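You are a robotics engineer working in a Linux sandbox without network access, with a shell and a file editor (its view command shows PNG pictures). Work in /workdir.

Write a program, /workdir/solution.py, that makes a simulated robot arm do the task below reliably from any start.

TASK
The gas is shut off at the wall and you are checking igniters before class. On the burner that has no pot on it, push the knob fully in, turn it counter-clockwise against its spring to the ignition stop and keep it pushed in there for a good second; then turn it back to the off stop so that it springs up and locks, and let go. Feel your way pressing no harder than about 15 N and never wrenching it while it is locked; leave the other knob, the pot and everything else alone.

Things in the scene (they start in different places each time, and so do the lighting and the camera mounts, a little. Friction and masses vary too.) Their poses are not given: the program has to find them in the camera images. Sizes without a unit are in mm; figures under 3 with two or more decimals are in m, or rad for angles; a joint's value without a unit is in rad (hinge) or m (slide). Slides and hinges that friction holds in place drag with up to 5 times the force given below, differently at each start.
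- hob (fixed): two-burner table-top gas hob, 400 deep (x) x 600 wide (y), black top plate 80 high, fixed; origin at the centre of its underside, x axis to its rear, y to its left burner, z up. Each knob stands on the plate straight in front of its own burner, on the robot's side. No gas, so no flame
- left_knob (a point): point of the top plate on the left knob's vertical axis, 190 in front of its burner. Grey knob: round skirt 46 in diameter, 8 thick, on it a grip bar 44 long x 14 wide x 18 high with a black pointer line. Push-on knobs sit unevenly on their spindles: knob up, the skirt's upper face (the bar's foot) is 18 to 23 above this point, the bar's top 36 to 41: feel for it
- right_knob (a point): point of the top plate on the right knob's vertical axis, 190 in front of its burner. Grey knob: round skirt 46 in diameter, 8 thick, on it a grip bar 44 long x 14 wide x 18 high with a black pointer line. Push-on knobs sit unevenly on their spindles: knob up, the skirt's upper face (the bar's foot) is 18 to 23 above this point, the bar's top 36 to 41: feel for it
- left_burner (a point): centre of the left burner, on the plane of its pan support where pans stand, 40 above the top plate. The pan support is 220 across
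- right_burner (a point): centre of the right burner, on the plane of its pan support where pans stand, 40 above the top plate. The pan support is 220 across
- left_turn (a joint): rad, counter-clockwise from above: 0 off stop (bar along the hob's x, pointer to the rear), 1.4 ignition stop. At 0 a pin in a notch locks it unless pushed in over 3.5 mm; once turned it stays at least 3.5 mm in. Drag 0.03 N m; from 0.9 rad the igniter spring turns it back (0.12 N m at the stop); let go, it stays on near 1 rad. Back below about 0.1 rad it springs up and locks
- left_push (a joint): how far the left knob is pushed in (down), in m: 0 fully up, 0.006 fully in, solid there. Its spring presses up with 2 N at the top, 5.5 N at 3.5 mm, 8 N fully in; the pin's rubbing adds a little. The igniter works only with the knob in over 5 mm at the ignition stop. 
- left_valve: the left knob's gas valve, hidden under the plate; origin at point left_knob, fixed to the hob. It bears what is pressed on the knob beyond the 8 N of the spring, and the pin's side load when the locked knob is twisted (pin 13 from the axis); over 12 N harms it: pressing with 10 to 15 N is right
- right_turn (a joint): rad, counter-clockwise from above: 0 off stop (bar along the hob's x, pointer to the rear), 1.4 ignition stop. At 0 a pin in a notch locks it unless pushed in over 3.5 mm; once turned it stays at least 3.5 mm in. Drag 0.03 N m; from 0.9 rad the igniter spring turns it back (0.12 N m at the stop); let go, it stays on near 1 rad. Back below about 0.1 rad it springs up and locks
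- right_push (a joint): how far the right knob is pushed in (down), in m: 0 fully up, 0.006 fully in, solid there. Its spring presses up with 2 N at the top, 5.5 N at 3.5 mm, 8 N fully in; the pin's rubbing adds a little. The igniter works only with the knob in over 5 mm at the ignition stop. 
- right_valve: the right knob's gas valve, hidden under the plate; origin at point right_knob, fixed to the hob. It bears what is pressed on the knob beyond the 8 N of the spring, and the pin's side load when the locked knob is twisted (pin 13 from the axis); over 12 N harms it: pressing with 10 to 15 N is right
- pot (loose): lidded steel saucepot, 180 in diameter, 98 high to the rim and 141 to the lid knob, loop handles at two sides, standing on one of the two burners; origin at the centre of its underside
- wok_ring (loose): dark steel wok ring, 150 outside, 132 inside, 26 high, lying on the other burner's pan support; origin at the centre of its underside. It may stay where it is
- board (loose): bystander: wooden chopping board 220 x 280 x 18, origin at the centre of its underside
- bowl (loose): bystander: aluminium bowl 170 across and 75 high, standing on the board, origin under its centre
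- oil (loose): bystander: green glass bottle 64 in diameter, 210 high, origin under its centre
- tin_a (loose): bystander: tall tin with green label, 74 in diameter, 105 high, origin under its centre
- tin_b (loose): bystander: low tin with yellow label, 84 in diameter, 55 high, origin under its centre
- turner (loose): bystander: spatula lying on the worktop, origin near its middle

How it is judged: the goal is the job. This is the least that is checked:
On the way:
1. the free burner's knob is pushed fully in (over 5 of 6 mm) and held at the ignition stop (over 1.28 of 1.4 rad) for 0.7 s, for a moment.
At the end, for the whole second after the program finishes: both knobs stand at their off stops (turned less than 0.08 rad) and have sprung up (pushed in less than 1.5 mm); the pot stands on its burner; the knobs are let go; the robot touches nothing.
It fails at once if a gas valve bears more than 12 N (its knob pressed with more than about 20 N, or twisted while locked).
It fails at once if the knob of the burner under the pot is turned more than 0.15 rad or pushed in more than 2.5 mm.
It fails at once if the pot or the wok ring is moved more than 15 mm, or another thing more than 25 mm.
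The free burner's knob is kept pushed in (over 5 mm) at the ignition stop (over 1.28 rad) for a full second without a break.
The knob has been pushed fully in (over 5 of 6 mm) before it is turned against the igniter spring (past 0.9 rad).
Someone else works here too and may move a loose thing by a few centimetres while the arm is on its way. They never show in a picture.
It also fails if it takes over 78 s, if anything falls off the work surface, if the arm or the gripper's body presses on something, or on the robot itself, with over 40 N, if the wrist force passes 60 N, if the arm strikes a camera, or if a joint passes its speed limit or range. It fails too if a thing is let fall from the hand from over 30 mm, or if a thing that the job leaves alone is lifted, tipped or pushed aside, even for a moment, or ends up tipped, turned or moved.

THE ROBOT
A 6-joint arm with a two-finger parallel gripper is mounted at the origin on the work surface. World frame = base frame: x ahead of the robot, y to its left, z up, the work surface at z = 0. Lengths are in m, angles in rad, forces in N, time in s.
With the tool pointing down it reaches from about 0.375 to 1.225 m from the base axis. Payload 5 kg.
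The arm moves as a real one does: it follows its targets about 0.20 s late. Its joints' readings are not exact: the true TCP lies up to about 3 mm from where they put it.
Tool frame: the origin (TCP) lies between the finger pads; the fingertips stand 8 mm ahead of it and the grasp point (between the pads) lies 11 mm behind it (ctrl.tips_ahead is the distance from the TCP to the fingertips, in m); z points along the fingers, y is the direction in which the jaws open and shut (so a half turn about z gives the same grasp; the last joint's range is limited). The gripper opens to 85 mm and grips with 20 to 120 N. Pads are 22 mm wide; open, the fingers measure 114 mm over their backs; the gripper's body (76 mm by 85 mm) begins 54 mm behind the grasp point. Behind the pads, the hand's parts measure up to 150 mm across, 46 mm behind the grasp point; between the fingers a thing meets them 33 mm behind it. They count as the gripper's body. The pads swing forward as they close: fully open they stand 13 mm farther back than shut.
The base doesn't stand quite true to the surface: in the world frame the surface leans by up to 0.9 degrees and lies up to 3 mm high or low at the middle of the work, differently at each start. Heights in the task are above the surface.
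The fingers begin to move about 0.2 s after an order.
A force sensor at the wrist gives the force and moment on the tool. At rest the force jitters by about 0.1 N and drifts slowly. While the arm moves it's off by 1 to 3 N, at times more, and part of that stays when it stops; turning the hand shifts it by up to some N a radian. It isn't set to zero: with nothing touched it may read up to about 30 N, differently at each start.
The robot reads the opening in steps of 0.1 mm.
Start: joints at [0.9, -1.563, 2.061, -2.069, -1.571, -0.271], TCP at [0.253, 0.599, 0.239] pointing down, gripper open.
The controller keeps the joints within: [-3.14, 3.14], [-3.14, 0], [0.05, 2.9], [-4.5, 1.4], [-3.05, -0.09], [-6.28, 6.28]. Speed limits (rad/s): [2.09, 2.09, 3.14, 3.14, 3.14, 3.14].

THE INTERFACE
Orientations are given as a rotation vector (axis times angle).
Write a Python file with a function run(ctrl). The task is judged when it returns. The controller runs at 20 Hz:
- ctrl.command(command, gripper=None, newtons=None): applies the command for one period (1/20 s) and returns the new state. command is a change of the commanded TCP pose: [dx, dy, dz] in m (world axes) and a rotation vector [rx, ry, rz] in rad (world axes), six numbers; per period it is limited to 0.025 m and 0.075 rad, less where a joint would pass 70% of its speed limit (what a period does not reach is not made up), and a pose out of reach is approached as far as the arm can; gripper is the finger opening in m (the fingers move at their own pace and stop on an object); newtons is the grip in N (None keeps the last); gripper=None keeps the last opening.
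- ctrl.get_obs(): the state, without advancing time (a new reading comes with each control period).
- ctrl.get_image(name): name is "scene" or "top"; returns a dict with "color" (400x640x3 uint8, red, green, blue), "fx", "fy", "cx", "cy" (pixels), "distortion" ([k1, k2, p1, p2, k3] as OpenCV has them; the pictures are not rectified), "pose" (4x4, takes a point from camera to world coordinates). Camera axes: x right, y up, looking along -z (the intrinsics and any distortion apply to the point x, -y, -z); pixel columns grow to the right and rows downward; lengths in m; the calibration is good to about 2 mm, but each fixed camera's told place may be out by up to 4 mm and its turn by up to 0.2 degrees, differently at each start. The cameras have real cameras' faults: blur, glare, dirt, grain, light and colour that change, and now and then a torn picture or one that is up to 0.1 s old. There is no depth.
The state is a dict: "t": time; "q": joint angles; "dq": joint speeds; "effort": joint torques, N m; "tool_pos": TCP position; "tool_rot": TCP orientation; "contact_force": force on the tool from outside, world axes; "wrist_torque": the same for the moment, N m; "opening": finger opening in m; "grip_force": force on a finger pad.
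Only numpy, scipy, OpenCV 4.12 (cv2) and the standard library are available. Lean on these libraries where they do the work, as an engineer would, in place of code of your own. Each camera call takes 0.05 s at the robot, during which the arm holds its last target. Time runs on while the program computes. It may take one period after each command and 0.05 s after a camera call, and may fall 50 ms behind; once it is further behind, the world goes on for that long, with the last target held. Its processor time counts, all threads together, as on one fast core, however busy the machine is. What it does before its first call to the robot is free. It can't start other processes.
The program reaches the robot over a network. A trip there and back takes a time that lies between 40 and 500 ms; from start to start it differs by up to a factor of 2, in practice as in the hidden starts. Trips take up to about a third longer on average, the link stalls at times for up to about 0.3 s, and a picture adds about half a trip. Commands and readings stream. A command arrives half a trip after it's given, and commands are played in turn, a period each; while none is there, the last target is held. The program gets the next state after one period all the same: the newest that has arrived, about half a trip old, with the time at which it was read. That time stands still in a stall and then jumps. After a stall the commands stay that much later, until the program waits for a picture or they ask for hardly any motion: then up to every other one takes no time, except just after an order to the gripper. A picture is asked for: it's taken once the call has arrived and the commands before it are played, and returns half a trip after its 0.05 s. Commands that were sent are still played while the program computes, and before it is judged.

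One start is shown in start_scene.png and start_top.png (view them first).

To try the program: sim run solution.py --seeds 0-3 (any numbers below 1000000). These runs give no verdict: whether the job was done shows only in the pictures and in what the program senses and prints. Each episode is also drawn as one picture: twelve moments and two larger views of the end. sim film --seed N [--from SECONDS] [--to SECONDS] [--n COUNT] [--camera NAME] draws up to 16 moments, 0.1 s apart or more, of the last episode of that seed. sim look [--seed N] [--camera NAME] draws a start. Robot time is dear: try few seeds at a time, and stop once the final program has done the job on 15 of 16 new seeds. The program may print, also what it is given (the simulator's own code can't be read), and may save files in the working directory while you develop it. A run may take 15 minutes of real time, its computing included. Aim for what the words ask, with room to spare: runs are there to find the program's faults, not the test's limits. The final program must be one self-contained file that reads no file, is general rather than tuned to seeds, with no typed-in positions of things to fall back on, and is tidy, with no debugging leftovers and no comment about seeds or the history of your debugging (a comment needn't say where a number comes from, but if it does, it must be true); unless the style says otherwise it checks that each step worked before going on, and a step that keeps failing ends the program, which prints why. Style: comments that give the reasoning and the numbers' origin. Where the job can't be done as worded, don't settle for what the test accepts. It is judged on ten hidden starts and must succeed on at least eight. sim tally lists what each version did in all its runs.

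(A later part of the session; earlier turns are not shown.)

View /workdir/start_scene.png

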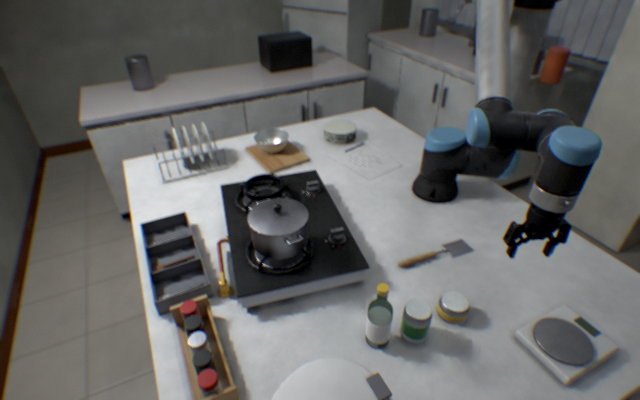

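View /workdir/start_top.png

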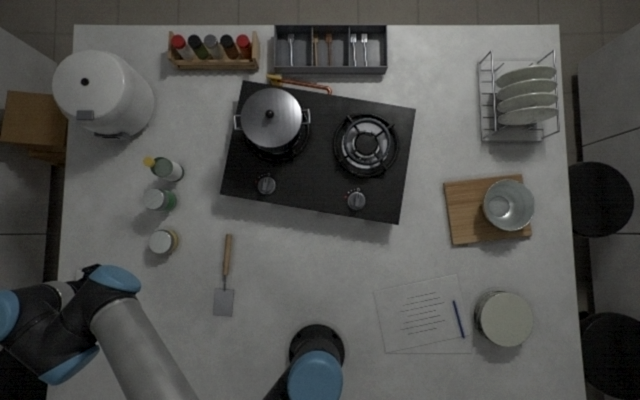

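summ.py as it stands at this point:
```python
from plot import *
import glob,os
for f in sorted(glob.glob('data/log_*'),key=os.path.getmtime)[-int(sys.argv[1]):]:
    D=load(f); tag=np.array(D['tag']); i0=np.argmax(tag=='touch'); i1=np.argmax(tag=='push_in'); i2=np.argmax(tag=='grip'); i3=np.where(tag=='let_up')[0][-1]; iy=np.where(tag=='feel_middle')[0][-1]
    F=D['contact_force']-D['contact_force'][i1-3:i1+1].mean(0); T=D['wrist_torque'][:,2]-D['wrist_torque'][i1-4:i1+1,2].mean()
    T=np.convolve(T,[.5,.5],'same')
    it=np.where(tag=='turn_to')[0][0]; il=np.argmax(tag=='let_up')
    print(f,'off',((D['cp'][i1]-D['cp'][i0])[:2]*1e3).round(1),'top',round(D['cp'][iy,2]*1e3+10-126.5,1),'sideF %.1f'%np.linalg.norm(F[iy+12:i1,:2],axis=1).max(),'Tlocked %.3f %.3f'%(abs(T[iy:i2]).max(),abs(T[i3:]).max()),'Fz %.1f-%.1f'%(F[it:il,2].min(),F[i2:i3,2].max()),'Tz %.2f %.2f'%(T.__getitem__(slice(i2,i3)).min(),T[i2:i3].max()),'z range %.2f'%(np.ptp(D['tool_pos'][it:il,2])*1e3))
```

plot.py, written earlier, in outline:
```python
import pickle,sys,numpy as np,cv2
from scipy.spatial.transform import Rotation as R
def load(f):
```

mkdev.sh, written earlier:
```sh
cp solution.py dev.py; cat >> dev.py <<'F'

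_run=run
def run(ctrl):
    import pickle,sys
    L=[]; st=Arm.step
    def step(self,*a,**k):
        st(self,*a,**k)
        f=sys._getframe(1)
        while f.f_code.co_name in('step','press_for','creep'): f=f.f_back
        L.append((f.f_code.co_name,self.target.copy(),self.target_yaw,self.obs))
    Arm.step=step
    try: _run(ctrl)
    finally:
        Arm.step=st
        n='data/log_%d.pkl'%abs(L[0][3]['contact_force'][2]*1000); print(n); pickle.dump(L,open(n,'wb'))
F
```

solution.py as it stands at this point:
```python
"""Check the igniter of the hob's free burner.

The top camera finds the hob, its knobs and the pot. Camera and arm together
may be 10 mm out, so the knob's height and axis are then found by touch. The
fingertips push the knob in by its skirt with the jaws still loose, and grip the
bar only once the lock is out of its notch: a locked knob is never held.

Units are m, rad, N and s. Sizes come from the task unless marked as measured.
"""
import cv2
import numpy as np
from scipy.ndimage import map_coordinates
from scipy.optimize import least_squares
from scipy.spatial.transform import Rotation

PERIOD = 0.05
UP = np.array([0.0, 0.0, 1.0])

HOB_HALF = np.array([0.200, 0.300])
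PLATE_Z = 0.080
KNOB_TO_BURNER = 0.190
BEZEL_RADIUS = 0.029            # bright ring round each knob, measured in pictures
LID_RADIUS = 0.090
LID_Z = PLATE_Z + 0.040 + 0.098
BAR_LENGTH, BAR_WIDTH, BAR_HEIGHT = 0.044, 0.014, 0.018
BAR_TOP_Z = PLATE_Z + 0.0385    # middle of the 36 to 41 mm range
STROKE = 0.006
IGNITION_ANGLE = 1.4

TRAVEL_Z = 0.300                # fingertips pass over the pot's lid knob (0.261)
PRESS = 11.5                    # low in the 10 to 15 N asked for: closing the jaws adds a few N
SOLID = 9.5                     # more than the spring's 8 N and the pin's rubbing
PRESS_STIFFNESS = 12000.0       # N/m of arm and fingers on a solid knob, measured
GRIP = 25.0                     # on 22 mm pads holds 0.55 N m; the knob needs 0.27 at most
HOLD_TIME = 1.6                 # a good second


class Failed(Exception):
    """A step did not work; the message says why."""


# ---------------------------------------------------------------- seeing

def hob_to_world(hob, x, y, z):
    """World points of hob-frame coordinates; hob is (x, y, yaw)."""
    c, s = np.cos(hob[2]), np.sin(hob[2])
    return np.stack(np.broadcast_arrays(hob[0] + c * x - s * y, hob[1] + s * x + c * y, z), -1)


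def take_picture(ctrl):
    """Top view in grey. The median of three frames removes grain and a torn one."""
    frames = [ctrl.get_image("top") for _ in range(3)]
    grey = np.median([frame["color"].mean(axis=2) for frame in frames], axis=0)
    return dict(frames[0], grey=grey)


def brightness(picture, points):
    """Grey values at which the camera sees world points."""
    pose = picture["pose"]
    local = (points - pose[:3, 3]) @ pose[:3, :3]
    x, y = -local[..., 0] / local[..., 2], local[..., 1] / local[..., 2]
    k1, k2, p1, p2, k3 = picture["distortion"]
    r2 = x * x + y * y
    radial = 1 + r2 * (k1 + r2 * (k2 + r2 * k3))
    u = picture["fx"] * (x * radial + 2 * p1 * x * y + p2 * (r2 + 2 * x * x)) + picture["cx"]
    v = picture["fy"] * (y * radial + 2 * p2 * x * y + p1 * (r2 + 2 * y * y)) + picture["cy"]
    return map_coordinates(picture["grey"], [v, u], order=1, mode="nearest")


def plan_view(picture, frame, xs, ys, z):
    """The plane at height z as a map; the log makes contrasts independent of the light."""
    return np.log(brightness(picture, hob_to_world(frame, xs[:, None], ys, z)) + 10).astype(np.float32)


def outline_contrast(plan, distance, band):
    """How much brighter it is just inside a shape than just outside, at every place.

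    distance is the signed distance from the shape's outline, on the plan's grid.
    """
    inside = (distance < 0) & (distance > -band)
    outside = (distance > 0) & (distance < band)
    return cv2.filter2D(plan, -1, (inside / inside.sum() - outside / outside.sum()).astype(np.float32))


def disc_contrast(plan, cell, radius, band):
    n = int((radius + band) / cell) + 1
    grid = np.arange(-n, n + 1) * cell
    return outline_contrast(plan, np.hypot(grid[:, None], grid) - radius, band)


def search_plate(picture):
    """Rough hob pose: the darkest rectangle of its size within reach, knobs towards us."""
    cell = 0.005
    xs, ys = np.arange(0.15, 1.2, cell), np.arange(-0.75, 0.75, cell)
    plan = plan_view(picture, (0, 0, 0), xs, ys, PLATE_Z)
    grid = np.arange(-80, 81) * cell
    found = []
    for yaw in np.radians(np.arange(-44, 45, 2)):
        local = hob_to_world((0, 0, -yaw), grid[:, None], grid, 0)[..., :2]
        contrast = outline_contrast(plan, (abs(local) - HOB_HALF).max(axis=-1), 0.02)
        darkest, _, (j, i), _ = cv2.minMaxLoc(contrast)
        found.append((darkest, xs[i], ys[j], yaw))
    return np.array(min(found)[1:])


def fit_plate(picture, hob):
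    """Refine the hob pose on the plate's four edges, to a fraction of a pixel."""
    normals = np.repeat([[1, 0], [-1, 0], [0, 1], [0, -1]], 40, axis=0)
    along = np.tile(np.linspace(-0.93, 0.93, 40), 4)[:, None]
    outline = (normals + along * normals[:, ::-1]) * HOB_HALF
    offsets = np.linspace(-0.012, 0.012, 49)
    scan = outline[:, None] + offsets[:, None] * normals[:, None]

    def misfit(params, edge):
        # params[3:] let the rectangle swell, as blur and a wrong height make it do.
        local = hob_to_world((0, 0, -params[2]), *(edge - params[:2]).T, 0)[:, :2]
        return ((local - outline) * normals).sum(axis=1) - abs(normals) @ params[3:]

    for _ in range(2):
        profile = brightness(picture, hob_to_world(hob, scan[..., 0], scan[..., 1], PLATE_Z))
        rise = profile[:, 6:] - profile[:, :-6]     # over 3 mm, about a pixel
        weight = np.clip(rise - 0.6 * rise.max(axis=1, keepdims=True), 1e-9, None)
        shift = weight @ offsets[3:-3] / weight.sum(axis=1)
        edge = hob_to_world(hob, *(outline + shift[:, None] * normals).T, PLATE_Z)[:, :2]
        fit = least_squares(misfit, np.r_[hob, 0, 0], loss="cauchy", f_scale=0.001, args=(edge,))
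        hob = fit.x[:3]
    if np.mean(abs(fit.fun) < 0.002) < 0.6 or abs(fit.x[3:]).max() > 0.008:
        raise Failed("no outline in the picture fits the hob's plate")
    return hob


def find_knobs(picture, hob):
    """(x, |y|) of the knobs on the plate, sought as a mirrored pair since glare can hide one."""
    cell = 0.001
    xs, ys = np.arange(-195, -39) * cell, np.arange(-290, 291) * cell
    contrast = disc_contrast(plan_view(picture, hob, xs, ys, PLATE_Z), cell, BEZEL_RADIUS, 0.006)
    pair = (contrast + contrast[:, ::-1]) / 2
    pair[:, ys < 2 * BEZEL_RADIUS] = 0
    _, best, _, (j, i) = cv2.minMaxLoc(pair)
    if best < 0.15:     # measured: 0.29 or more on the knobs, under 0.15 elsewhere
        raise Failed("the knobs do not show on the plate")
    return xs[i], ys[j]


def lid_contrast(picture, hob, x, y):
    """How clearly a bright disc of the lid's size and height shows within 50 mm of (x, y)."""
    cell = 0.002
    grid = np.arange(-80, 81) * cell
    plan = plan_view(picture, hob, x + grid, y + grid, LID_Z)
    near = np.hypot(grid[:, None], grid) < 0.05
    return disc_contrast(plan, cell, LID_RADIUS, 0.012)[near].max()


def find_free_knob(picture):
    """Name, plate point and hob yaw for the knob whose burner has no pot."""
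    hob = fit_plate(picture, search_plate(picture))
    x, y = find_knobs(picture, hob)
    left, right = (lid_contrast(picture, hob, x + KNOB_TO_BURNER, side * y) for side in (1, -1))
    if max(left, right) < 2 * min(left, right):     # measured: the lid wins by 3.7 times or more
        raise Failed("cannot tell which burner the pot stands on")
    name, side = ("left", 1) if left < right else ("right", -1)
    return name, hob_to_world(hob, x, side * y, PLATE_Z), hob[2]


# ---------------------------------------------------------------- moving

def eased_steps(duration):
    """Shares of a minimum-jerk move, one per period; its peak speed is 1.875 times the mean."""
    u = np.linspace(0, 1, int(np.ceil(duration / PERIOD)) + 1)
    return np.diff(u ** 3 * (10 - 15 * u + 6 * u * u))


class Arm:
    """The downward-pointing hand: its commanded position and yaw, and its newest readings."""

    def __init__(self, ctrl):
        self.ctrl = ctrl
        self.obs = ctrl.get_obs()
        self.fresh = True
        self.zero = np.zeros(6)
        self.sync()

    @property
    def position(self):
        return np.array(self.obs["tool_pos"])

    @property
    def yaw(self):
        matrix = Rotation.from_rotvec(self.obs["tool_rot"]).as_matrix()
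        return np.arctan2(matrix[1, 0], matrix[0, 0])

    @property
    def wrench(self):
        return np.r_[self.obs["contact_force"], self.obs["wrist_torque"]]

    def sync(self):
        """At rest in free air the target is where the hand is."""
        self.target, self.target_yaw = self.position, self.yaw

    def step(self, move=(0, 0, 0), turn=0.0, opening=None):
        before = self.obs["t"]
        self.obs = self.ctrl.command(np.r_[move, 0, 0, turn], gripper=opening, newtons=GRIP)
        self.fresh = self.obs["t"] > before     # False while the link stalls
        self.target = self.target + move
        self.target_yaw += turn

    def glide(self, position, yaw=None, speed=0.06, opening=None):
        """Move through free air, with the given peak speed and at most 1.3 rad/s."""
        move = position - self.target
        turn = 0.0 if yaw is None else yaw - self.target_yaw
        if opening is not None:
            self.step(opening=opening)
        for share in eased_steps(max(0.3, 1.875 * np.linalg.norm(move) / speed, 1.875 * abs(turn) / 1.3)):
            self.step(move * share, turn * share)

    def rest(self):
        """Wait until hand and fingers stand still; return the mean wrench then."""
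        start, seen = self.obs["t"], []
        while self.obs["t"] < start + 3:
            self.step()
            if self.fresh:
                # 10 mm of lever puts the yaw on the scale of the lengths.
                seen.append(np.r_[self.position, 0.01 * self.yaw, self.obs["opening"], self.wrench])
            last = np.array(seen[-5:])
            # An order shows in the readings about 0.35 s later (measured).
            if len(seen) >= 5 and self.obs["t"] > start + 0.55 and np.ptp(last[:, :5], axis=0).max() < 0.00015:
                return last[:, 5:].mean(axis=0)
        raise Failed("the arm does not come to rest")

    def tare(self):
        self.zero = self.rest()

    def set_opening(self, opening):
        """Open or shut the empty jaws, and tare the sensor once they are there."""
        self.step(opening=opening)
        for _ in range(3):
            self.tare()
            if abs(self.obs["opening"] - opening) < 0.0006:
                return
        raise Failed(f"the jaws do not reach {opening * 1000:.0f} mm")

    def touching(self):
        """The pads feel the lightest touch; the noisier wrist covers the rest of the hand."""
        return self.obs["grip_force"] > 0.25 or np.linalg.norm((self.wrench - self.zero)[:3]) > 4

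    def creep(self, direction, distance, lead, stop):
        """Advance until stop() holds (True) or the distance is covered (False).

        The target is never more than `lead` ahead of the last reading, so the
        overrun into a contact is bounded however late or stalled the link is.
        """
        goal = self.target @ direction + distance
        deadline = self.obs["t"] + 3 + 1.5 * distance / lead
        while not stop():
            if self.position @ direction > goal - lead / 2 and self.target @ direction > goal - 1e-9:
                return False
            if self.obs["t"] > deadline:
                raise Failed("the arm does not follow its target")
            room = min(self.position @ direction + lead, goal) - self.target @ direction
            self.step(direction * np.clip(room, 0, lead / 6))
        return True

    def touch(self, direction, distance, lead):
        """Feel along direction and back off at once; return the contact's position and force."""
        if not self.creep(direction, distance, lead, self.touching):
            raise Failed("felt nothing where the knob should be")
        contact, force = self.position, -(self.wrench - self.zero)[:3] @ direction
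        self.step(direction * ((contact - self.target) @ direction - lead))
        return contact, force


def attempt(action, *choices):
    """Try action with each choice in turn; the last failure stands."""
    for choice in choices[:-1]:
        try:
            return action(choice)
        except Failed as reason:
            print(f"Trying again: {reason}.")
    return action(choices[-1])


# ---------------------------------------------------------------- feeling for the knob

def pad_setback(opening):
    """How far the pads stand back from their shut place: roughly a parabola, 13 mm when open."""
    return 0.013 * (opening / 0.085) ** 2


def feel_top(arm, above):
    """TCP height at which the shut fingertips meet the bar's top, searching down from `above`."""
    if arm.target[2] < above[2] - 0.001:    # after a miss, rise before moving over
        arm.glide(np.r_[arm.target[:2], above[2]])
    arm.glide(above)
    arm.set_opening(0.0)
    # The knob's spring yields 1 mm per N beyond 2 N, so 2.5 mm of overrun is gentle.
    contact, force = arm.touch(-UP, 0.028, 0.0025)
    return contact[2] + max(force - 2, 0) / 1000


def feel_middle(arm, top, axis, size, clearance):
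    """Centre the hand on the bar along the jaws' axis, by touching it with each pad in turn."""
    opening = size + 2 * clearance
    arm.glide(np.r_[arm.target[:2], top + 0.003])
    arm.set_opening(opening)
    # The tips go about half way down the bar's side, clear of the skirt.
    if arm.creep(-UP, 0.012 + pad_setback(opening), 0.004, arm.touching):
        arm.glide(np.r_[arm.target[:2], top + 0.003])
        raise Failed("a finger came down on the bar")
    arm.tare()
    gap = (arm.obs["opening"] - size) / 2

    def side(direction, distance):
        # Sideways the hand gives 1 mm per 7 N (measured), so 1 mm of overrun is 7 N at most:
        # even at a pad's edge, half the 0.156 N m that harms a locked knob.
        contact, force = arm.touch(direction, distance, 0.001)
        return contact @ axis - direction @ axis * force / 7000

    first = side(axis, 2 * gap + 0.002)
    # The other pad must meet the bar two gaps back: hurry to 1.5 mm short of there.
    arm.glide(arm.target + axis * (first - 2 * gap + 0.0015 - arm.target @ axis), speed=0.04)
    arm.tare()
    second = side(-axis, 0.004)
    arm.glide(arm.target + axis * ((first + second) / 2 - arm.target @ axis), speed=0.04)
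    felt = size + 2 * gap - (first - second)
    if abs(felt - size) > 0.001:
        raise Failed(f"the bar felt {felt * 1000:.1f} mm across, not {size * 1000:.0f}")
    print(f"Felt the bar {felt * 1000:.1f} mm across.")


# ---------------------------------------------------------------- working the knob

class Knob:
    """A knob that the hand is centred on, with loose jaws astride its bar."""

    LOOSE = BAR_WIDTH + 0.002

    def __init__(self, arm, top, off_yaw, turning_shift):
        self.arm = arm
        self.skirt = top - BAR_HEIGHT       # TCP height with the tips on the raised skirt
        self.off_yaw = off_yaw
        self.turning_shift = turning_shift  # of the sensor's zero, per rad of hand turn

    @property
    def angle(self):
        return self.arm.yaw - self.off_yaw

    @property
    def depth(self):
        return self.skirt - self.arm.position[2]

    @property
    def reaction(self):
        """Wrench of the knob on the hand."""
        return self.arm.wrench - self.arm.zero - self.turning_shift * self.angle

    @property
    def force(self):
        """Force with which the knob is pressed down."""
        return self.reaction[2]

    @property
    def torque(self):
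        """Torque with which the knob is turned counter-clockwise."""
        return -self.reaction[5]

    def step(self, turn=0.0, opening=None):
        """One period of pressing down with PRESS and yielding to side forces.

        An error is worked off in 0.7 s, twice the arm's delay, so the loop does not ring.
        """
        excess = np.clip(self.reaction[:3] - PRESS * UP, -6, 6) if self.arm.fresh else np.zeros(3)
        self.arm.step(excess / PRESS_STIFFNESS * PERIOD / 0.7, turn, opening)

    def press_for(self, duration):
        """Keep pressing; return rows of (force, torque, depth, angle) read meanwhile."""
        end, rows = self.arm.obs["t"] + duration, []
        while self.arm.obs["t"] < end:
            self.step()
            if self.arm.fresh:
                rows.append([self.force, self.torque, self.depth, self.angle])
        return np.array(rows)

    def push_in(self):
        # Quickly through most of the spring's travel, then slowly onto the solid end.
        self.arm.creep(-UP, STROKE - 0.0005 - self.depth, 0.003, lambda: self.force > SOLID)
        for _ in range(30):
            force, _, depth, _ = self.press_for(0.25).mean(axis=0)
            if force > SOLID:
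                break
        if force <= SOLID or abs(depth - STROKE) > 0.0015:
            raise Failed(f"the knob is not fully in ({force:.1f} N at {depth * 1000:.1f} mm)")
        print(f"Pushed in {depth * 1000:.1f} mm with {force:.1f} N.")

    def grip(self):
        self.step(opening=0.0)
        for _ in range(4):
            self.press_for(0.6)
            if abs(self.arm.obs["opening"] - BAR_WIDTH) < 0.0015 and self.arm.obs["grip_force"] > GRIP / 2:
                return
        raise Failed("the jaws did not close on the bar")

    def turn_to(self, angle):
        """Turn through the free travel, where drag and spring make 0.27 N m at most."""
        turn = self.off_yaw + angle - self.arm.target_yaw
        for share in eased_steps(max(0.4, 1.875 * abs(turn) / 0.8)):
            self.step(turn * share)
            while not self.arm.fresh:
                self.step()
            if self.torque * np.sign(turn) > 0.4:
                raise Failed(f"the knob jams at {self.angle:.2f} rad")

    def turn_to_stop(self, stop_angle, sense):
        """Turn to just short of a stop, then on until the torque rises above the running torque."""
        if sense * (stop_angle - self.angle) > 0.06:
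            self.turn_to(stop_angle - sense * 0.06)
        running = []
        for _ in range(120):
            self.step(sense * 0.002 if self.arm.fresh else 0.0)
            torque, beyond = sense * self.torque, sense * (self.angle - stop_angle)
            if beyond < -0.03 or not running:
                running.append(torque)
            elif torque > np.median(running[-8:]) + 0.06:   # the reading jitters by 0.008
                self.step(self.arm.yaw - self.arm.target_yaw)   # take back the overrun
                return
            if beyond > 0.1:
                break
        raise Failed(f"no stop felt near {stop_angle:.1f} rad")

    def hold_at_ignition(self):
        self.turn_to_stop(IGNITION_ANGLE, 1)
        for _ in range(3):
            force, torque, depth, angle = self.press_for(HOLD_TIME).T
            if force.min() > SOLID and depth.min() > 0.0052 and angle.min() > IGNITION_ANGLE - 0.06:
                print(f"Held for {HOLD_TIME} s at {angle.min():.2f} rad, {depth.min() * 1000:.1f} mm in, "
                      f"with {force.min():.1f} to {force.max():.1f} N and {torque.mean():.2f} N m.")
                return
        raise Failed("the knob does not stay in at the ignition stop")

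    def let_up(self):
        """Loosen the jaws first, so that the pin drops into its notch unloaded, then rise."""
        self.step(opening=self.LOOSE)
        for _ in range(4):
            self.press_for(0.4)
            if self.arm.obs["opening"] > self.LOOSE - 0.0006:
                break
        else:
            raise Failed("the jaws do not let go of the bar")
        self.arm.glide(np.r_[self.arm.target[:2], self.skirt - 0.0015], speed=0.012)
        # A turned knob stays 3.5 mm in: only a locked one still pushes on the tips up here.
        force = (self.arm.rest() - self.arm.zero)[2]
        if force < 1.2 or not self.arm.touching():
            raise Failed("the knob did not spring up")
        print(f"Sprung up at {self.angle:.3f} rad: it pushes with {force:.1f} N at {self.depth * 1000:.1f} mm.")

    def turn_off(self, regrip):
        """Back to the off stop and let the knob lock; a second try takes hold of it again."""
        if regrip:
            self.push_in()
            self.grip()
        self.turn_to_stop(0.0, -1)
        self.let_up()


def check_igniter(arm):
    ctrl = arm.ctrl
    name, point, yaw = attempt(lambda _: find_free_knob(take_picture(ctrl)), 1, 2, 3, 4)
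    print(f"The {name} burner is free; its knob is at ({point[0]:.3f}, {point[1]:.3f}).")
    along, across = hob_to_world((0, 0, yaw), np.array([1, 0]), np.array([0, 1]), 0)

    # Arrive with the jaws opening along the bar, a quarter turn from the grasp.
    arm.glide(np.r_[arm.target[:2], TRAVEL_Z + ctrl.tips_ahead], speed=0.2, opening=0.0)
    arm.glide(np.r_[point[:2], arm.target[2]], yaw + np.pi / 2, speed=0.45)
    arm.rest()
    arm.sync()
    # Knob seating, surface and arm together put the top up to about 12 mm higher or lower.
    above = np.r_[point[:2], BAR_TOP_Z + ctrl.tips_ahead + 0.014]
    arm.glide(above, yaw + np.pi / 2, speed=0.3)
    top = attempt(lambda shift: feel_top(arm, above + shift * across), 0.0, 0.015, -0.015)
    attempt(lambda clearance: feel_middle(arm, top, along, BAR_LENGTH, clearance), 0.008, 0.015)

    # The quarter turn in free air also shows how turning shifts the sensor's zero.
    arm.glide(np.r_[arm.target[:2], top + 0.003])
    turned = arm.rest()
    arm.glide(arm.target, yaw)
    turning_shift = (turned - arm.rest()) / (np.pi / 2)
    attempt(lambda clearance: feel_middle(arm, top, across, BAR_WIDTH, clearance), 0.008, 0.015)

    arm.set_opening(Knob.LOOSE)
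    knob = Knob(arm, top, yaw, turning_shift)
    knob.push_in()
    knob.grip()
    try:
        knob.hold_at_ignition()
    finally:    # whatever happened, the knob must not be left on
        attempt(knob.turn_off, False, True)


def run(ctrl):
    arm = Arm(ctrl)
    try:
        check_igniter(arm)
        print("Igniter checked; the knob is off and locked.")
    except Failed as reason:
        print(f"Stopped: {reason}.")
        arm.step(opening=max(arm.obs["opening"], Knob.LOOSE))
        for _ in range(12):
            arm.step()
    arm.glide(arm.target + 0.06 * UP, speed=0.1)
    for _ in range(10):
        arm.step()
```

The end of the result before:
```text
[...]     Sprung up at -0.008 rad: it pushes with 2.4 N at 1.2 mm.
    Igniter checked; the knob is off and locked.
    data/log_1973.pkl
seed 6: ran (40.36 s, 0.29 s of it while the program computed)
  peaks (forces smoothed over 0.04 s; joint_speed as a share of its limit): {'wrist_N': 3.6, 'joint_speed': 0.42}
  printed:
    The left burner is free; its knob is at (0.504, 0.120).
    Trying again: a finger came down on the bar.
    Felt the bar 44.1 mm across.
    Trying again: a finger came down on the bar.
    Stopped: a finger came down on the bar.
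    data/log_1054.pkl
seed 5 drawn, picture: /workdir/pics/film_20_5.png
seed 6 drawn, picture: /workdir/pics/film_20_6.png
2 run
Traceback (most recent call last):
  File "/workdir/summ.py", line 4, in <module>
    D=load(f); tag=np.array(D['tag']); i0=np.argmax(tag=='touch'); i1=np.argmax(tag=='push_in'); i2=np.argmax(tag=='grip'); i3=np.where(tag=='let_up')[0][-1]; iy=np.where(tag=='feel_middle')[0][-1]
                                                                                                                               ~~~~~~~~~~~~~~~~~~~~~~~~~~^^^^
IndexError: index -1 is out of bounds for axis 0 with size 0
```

```bash
cd /workdir; sh mkdev.sh; cat >> dev.py <<'E'
_lu=Knob.let_up
def lu(self):
    _lu(self); Knob.let_up=_lu
    raise Failed('injected')
Knob.let_up=lu
E
sim run dev.py --seeds 6; python3 summ.py 1; sim run solution.py --seeds 100-107
```

```text
seed 6: ran (60.26 s, 0.29 s of it while the program computed)
  peaks (forces smoothed over 0.04 s; joint_speed as a share of its limit): {'wrist_N': 12.48, 'joint_speed': 0.41}
  printed:
    The left burner is free; its knob is at (0.515, 0.132).
    Felt the bar 44.3 mm across.
    Felt the bar 14.1 mm across.
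    Pushed in 6.0 mm with 10.0 N.
    Held for 1.6 s at 1.41 rad, 5.9 mm in, with 11.1 to 11.9 N and 0.32 N m.
    Sprung up at -0.016 rad: it pushes with 1.9 N at 1.2 mm.
    Trying again: injected.
    Pushed in 6.0 mm with 10.3 N.
    Sprung up at -0.021 rad: it pushes with 2.0 N at 1.2 mm.
    Igniter checked; the knob is off and locked.
    data/log_1054.pkl
seed 6 drawn, picture: /workdir/pics/film_21_6.png
1 run
data/log_1054.pkl off [2.6 2.7] top 3.9 sideF 4.5 Tlocked 0.029 0.016 Fz 10.4-12.7 Tz -0.12 0.42 z range 0.08
seed 100: ran (56.65 s, 0.28 s of it while the program computed)
  peaks (forces smoothed over 0.04 s; joint_speed as a share of its limit): {'wrist_N': 12.48, 'joint_speed': 0.4}
  printed:
    The left burner is free; its knob is at (0.561, 0.188).
    Felt the bar 44.2 mm across.
    Felt the bar 14.0 mm across.
    Pushed in 5.8 mm with 10.1 N.
    Held for 1.6 s at 1.41 rad, 5.8 mm in, with 11.1 to 11.7 N and 0.27 N m.
    Sprung up at -0.011 rad: it pushes with 2.1 N at 1.2 mm.
    Igniter checked; the knob is off and locked.
seed 101: ran (52.88 s, 0.13 s of it while the program computed)
  peaks (forces smoothed over 0.04 s; joint_speed as a share of its limit): {'wrist_N': 13.27, 'joint_speed': 0.49}
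  printed:
    The right burner is free; its knob is at (0.538, -0.178).
    Felt the bar 44.2 mm across.
    Felt the bar 14.0 mm across.
    Pushed in 6.0 mm with 10.2 N.
    Sprung up at -0.014 rad: it pushes with 2.4 N at 1.2 mm.
    Stopped: the knob jams at 0.69 rad.
seed 102: ran (54.23 s, 0.15 s of it while the program computed)
  peaks (forces smoothed over 0.04 s; joint_speed as a share of its limit): {'wrist_N': 13.64, 'joint_speed': 0.52}
  printed:
    The right burner is free; its knob is at (0.474, -0.119).
    Felt the bar 44.2 mm across.
    Felt the bar 14.1 mm across.
    Pushed in 5.8 mm with 10.1 N.
    Held for 1.6 s at 1.41 rad, 5.7 mm in, with 10.8 to 12.2 N and 0.31 N m.
    Sprung up at -0.017 rad: it pushes with 2.4 N at 1.2 mm.
    Igniter checked; the knob is off and locked.
seed 103: ran (51.39 s, 0.26 s of it while the program computed)
  peaks (forces smoothed over 0.04 s; joint_speed as a share of its limit): {'wrist_N': 12.91, 'joint_speed': 0.45}
  printed:
    The left burner is free; its knob is at (0.469, 0.084).
    Felt the bar 44.2 mm across.
    Felt the bar 14.0 mm across.
    Pushed in 6.0 mm with 9.6 N.
    Held for 1.6 s at 1.41 rad, 6.0 mm in, with 11.1 to 12.1 N and 0.22 N m.
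    Sprung up at -0.007 rad: it pushes with 1.9 N at 1.2 mm.
    Igniter checked; the knob is off and locked.
seed 104: ran (55.03 s, 0.24 s of it while the program computed)
  peaks (forces smoothed over 0.04 s; joint_speed as a share of its limit): {'wrist_N': 12.3, 'joint_speed': 0.38}
  printed:
    The left burner is free; its knob is at (0.552, 0.206).
    Felt the bar 44.3 mm across.
    Felt the bar 14.0 mm across.
    Pushed in 6.0 mm with 10.0 N.
    Held for 1.6 s at 1.41 rad, 5.9 mm in, with 11.2 to 11.7 N and 0.32 N m.
    Sprung up at -0.017 rad: it pushes with 2.0 N at 1.2 mm.
    Igniter checked; the knob is off and locked.
seed 105: ran (52.56 s, 0.22 s of it while the program computed)
  peaks (forces smoothed over 0.04 s; joint_speed as a share of its limit): {'wrist_N': 12.61, 'joint_speed': 0.47}
  printed:
    The right burner is free; its knob is at (0.521, -0.065).
    Felt the bar 44.3 mm across.
    Felt the bar 13.9 mm across.
    Pushed in 5.9 mm with 10.6 N.
    Held for 1.6 s at 1.41 rad, 5.9 mm in, with 10.8 to 12.1 N and 0.26 N m.
    Sprung up at -0.008 rad: it pushes with 2.1 N at 1.2 mm.
    Igniter checked; the knob is off and locked.
seed 106: ran (55.88 s, 0.26 s of it while the program computed)
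  peaks (forces smoothed over 0.04 s; joint_speed as a share of its limit): {'wrist_N': 12.84, 'joint_speed': 0.42}
  printed:
    The left burner is free; its knob is at (0.535, 0.077).
    Felt the bar 44.3 mm across.
    Felt the bar 14.1 mm across.
    Pushed in 5.8 mm with 9.7 N.
    Held for 1.6 s at 1.41 rad, 5.7 mm in, with 11.3 to 11.8 N and 0.24 N m.
    Sprung up at -0.012 rad: it pushes with 2.1 N at 1.2 mm.
    Igniter checked; the knob is off and locked.
seed 107: ran (57.33 s, 0.14 s of it while the program computed)
  peaks (forces smoothed over 0.04 s; joint_speed as a share of its limit): {'wrist_N': 13.23, 'joint_speed': 0.48}
  printed:
    The right burner is free; its knob is at (0.533, -0.174).
    Felt the bar 44.2 mm across.
    Felt the bar 14.0 mm across.
    Pushed in 6.0 mm with 9.9 N.
    Held for 1.6 s at 1.41 rad, 5.9 mm in, with 11.0 to 11.8 N and 0.32 N m.
    Sprung up at -0.014 rad: it pushes with 2.0 N at 1.2 mm.
    Igniter checked; the knob is off and locked.
seed 100 drawn, picture: /workdir/pics/film_29_100.png
seed 101 drawn, picture: /workdir/pics/film_29_101.png
seed 102 drawn, picture: /workdir/pics/film_29_102.png
seed 103 drawn, picture: /workdir/pics/film_29_103.png
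seed 104 drawn, picture: /workdir/pics/film_29_104.png
seed 105 drawn, picture: /workdir/pics/film_29_105.png
seed 106 drawn, picture: /workdir/pics/film_29_106.png
seed 107 drawn, picture: /workdir/pics/film_29_107.png
8 run
```

```bash
cd /workdir; sh mkdev.sh; sim run dev.py --seeds 101; python3 plot.py $(ls -t data/log_*|head -1) 18 100
```

View /workdir/pics/plot.png

```text
seed 101: ran (52.88 s, 0.13 s of it while the program computed)
  peaks (forces smoothed over 0.04 s; joint_speed as a share of its limit): {'wrist_N': 13.27, 'joint_speed': 0.49}
  printed:
    The right burner is free; its knob is at (0.538, -0.178).
    Felt the bar 44.2 mm across.
    Felt the bar 14.0 mm across.
    Pushed in 6.0 mm with 10.2 N.
    Sprung up at -0.014 rad: it pushes with 2.4 N at 1.2 mm.
    Stopped: the knob jams at 0.69 rad.
    data/log_3703.pkl
seed 101 drawn, picture: /workdir/pics/film_30_101.png
1 run
```

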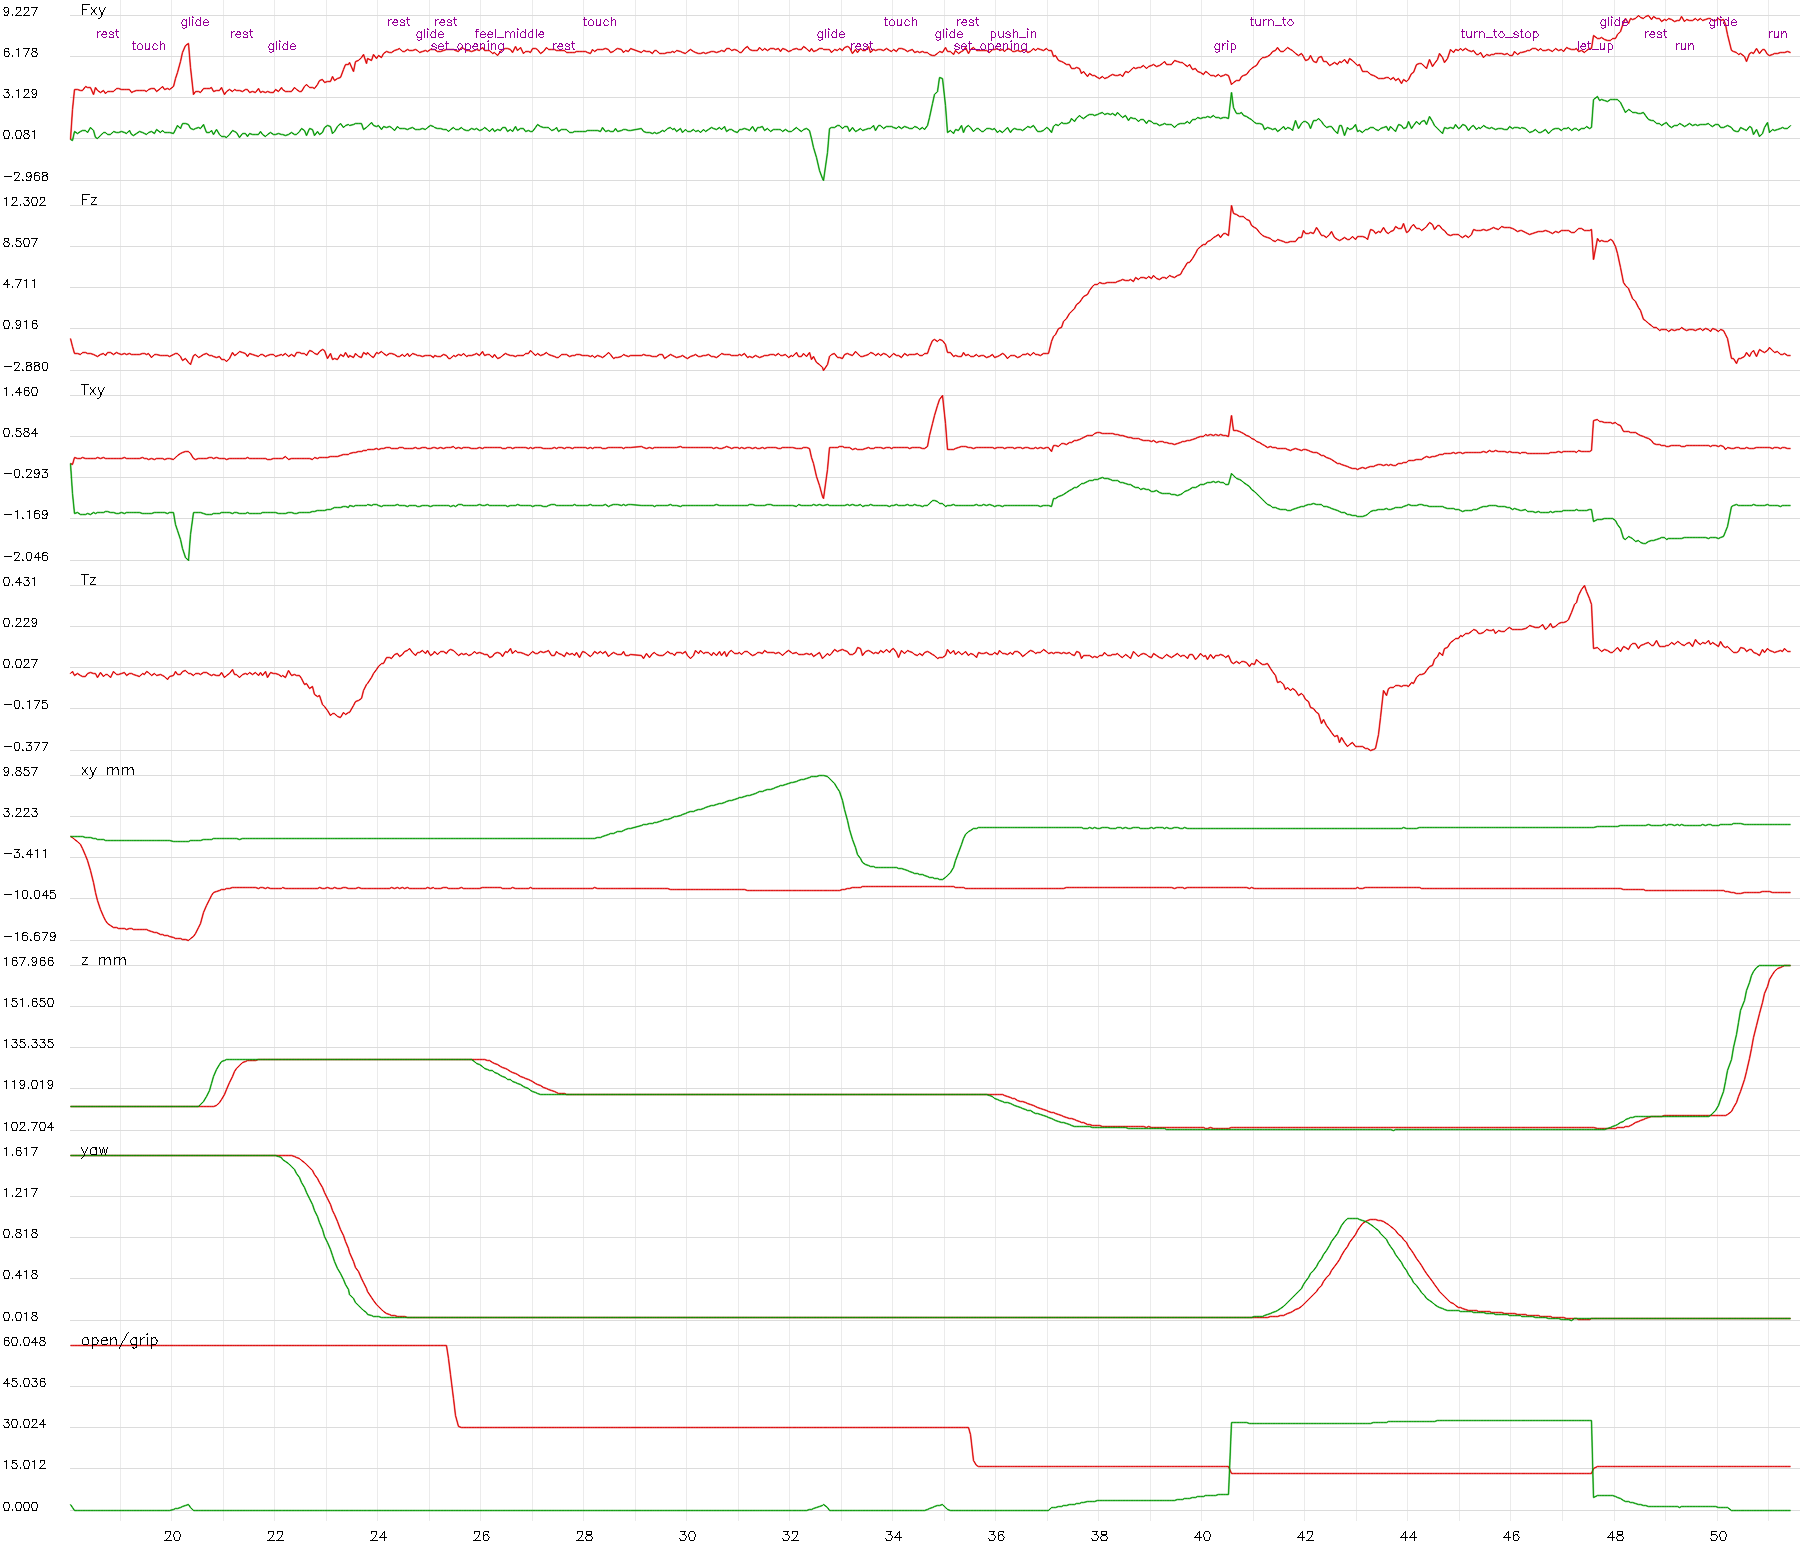

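```bash
cd /workdir; cat > chk.py <<'E'
from plot import *
import glob
from numpy.polynomial import polynomial as P
np.set_printoptions(precision=2,suppress=True,linewidth=170)
for f in glob.glob('data/log_*'):
    D=load(f); tag=np.array(D['tag']); W=np.c_[D['contact_force'],D['wrist_torque']]
    if 'grip' not in tag: continue
    y0=D['cy'][np.argmax(tag=='push_in')]; a=D['yaw']-y0
    i0=np.argmax(tag=='touch'); s=i0+np.argmax(D['cy'][i0:]<y0+np.pi/2-1e-4); e=s+np.argmax(D['cy'][s:]<y0+1e-6)+14
    sl=slice(s-5,e); g=np.linspace(0,1.4,8)
    print(f,'rms by deg',[ (d,round(float(np.std(W[sl,5]-P.polyval(a[sl],P.polyfit(a[sl],W[sl,5],d)))),4)) for d in (1,3,5,7,9)])
    c=P.polyfit(a[sl],W[sl],6); Z=P.polyval(a,c).T; r=W-Z
    print('  zero Tz',P.polyval(g,c)[5]-c[0,5],' Fz',P.polyval(g,c)[2]-c[0,2])
    t=np.where(tag=='turn_to')[0]; pk=a[t].argmax(); 
    for nm,ii in(('up',t[:pk]),('dn',t[pk:][::-1])): print('  ',nm,np.interp(np.linspace(.1,1.3,9),a[ii],-r[ii,5]))
E
python3 chk.py
```

```text
data/log_1973.pkl rms by deg [(1, 0.0439), (3, 0.0095), (5, 0.0086), (7, 0.0086), (9, 0.0086)]
  zero Tz [0.   0.07 0.16 0.23 0.28 0.31 0.33 0.33]  Fz [ 0.    0.14  0.33  0.23  0.13  0.15  0.09 -0.19]
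   up [0.02 0.02 0.04 0.02 0.04 0.04 0.06 0.1  0.14]
   dn [-0.05 -0.06 -0.05 -0.05 -0.04 -0.05 -0.    0.03  0.05]
data/log_11707.pkl rms by deg [(1, 0.0081), (3, 0.0076), (5, 0.0065), (7, 0.0065), (9, 0.0064)]
  zero Tz [ 0.    0.01 -0.01 -0.02 -0.03 -0.03 -0.03 -0.03]  Fz [ 0.   -0.02 -0.04  0.01  0.11  0.15  0.07 -0.14]
   up [0.14 0.15 0.14 0.14 0.14 0.14 0.18 0.21 0.25]
   dn [-0.13 -0.12 -0.13 -0.13 -0.14 -0.15 -0.1  -0.07 -0.03]
data/log_1946.pkl rms by deg [(1, 0.0439), (3, 0.0085), (5, 0.0084), (7, 0.0084), (9, 0.0083)]
  zero Tz [0.   0.08 0.16 0.23 0.28 0.32 0.34 0.35]  Fz [0.   0.15 0.15 0.16 0.19 0.26 0.39 0.46]
   up [0.03 0.04 0.03 0.05 0.03 0.04 0.07 0.13 0.15]
   dn [-0.04 -0.04 -0.05 -0.05 -0.04 -0.04  0.01  0.05  0.08]
data/log_386.pkl rms by deg [(1, 0.0075), (3, 0.0074), (5, 0.0074), (7, 0.0074), (9, 0.007)]
  zero Tz [ 0.   -0.   -0.01 -0.01 -0.01 -0.02 -0.02 -0.03]  Fz [0.   0.27 0.13 0.16 0.29 0.34 0.28 0.16]
   up [0.12 0.13 0.13 0.13 0.14 0.13 0.16 0.2  0.22]
   dn [-0.12 -0.12 -0.12 -0.13 -0.11 -0.13 -0.08 -0.05 -0.04]
data/log_3703.pkl rms by deg [(1, 0.0927), (3, 0.0094), (5, 0.0093), (7, 0.0092), (9, 0.009)]
  zero Tz [ 0.   -0.12 -0.22 -0.28 -0.31 -0.3  -0.27 -0.19]  Fz [ 0.    0.08  0.01 -0.08 -0.14 -0.11  0.07  0.27]
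   up [0.13 0.14 0.15 0.16 0.16 0.15 0.17 0.17 0.17]
   dn [-0.14 -0.15 -0.14 -0.15 -0.13 -0.14  0.16  0.16  0.16]
data/log_2889.pkl rms by deg [(1, 0.0111), (3, 0.0078), (5, 0.0077), (7, 0.0075), (9, 0.0075)]
  zero Tz [ 0.   -0.01 -0.03 -0.04 -0.05 -0.05 -0.04 -0.05]  Fz [ 0.   -0.31 -0.08 -0.02 -0.19 -0.36 -0.33 -0.12]
   up [0.12 0.13 0.14 0.14 0.13 0.14 0.18 0.21 0.23]
   dn [-0.14 -0.13 -0.13 -0.15 -0.13 -0.14 -0.1  -0.07 -0.04]
data/log_3521.pkl rms by deg [(1, 0.0121), (3, 0.0086), (5, 0.0083), (7, 0.0083), (9, 0.0082)]
  zero Tz [ 0.   -0.01 -0.    0.    0.01  0.01  0.03  0.05]  Fz [ 0.   -0.06 -0.31 -0.1   0.25  0.36  0.18  0.03]
   up [0.11 0.12 0.14 0.12 0.11 0.13 0.16 0.18 0.21]
   dn [-0.11 -0.12 -0.13 -0.11 -0.11 -0.13 -0.08 -0.06 -0.01]
data/log_1054.pkl rms by deg [(1, 0.0208), (3, 0.0085), (5, 0.0084), (7, 0.0081), (9, 0.008)]
  zero Tz [0.   0.03 0.07 0.12 0.18 0.26 0.34 0.41]  Fz [ 0.    0.34  0.23 -0.12 -0.21  0.07  0.34  0.23]
   up [0.1  0.11 0.11 0.11 0.11 0.11 0.17 0.18 0.22]
   dn [-0.11 -0.12 -0.12 -0.12 -0.13 -0.11 -0.08 -0.04 -0.03]
```

```bash
cd /workdir; python3 - <<'E'
s=open('solution.py').read()
def rep(a,b):
    global s
    assert s.count(a)==1,a
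    s=s.replace(a,b)
rep("import numpy as np\n","import numpy as np\nfrom numpy.polynomial import polynomial\n")
rep("        self.zero = np.zeros(6)\n","        self.zero = np.zeros(6)\n        self.history = []                       # (yaw, wrench) of each new reading\n")
rep("        self.target = self.target + move\n","        if self.fresh:\n            self.history.append((self.yaw, self.wrench))\n        self.target = self.target + move\n")
rep('''    def set_opening(self, opening):''','''    def turn_and_calibrate(self, yaw):
        """Turn in free air; return how the sensor's zero depends on the angle from `yaw`.

        The zero bends by as much as the knob's own torque over a quarter turn, and
        a cubic follows it to within the jitter (measured). Returns its coefficients.
        """
        self.rest()
        start = len(self.history) - 3
        self.glide(self.target, yaw)
        self.rest()
        yaws, wrenches = map(np.array, zip(*self.history[start:]))
        shift = polynomial.polyfit(yaws - yaw, wrenches, 3)
        shift[0] = 0    # the constant part is left to tare()
        return shift

    def set_opening(self, opening):''')
rep("  # of the sensor's zero, per rad of hand turn","  # of the sensor's zero, a polynomial in the angle")
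rep("self.turning_shift * self.angle","polynomial.polyval(self.angle, self.turning_shift)")
rep('''    # The quarter turn in free air also shows how turning shifts the sensor's zero.
''','''    # The quarter turn to the grasp covers the angles that the knob will be turned through.
''')
rep('''    turned = arm.rest()
    arm.glide(arm.target, yaw)
    turning_shift = (turned - arm.rest()) / (np.pi / 2)
''','''    turning_shift = arm.turn_and_calibrate(yaw)
''')
rep("(see: none)","") if 0 else None
open('solution.py','w').write(s)
E
sim run solution.py --seeds 101 | grep -v drawn;  sim run solution.py --seeds 200-207 | grep -v drawn
```

```text
seed 101: ran (58.43 s, 0.13 s of it while the program computed)
  peaks (forces smoothed over 0.04 s; joint_speed as a share of its limit): {'wrist_N': 13.26, 'joint_speed': 0.49}
  printed:
    The right burner is free; its knob is at (0.538, -0.178).
    Felt the bar 44.2 mm across.
    Felt the bar 14.0 mm across.
    Pushed in 6.0 mm with 10.2 N.
    Held for 1.6 s at 1.42 rad, 5.9 mm in, with 11.3 to 11.8 N and 0.32 N m.
    Sprung up at -0.015 rad: it pushes with 2.4 N at 1.2 mm.
    Igniter checked; the knob is off and locked.
1 run
seed 200: ran (56.38 s, 0.28 s of it while the program computed)
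  peaks (forces smoothed over 0.04 s; joint_speed as a share of its limit): {'wrist_N': 12.79, 'joint_speed': 0.4}
  printed:
    The left burner is free; its knob is at (0.533, 0.195).
    Felt the bar 44.2 mm across.
    Felt the bar 14.0 mm across.
    Pushed in 6.0 mm with 9.5 N.
    Held for 1.6 s at 1.41 rad, 5.9 mm in, with 11.3 to 11.7 N and 0.30 N m.
    Sprung up at -0.016 rad: it pushes with 2.1 N at 1.2 mm.
    Igniter checked; the knob is off and locked.
seed 201: ran (56.5 s, 0.21 s of it while the program computed)
  peaks (forces smoothed over 0.04 s; joint_speed as a share of its limit): {'wrist_N': 13.0, 'joint_speed': 0.4}
  printed:
    The left burner is free; its knob is at (0.526, 0.150).
    Felt the bar 44.3 mm across.
    Felt the bar 14.1 mm across.
    Pushed in 5.8 mm with 10.1 N.
    Held for 1.6 s at 1.41 rad, 5.7 mm in, with 11.0 to 12.1 N and 0.23 N m.
    Sprung up at -0.009 rad: it pushes with 2.4 N at 1.2 mm.
    Igniter checked; the knob is off and locked.
seed 202: ran (54.65 s, 0.15 s of it while the program computed)
  peaks (forces smoothed over 0.04 s; joint_speed as a share of its limit): {'wrist_N': 13.37, 'joint_speed': 0.51}
  printed:
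    The right burner is free; its knob is at (0.510, -0.173).
    Felt the bar 44.2 mm across.
    Felt the bar 14.0 mm across.
    Pushed in 5.9 mm with 10.1 N.
    Held for 1.6 s at 1.41 rad, 5.8 mm in, with 11.1 to 11.7 N and 0.24 N m.
    Sprung up at -0.010 rad: it pushes with 1.9 N at 1.2 mm.
    Igniter checked; the knob is off and locked.
seed 203: ran (55.42 s, 0.22 s of it while the program computed)
  peaks (forces smoothed over 0.04 s; joint_speed as a share of its limit): {'wrist_N': 13.36, 'joint_speed': 0.4}
  printed:
    The left burner is free; its knob is at (0.540, 0.149).
    Felt the bar 44.2 mm across.
    Felt the bar 14.1 mm across.
    Pushed in 6.0 mm with 10.5 N.
    Held for 1.6 s at 1.41 rad, 5.8 mm in, with 11.2 to 11.8 N and 0.29 N m.
    Sprung up at -0.016 rad: it pushes with 2.3 N at 1.2 mm.
    Igniter checked; the knob is off and locked.
seed 204: ran (54.87 s, 0.38 s of it while the program computed)
  peaks (forces smoothed over 0.04 s; joint_speed as a share of its limit): {'wrist_N': 12.49, 'joint_speed': 0.4}
  printed:
    The left burner is free; its knob is at (0.532, 0.216).
    Felt the bar 44.1 mm across.
    Felt the bar 14.0 mm across.
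    Pushed in 5.9 mm with 10.0 N.
    Held for 1.6 s at 1.41 rad, 5.9 mm in, with 11.1 to 11.8 N and 0.27 N m.
    Sprung up at -0.012 rad: it pushes with 2.3 N at 1.2 mm.
    Igniter checked; the knob is off and locked.
seed 205: ran (52.54 s, 0.24 s of it while the program computed)
  peaks (forces smoothed over 0.04 s; joint_speed as a share of its limit): {'wrist_N': 12.47, 'joint_speed': 0.4}
  printed:
    The left burner is free; its knob is at (0.555, 0.130).
    Felt the bar 44.1 mm across.
    Felt the bar 14.0 mm across.
    Pushed in 5.8 mm with 9.6 N.
    Held for 1.6 s at 1.41 rad, 5.7 mm in, with 11.3 to 11.8 N and 0.26 N m.
    Sprung up at -0.010 rad: it pushes with 2.2 N at 1.1 mm.
    Igniter checked; the knob is off and locked.
seed 206: ran (54.76 s, 0.14 s of it while the program computed)
  peaks (forces smoothed over 0.04 s; joint_speed as a share of its limit): {'wrist_N': 12.63, 'joint_speed': 0.5}
  printed:
    The right burner is free; its knob is at (0.512, -0.152).
    Felt the bar 44.2 mm across.
    Felt the bar 14.0 mm across.
    Pushed in 5.7 mm with 10.0 N.
    Held for 1.6 s at 1.41 rad, 5.7 mm in, with 11.4 to 11.8 N and 0.24 N m.
    Sprung up at -0.011 rad: it pushes with 2.7 N at 1.2 mm.
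    Igniter checked; the knob is off and locked.
seed 207: ran (54.58 s, 0.27 s of it while the program computed)
  peaks (forces smoothed over 0.04 s; joint_speed as a share of its limit): {'wrist_N': 12.56, 'joint_speed': 0.51}
  printed:
    The right burner is free; its knob is at (0.496, -0.155).
    Felt the bar 44.2 mm across.
    Felt the bar 14.0 mm across.
    Pushed in 5.8 mm with 10.1 N.
    Held for 1.6 s at 1.41 rad, 5.8 mm in, with 11.0 to 11.6 N and 0.23 N m.
    Sprung up at -0.010 rad: it pushes with 2.3 N at 1.2 mm.
    Igniter checked; the knob is off and locked.
8 run
```

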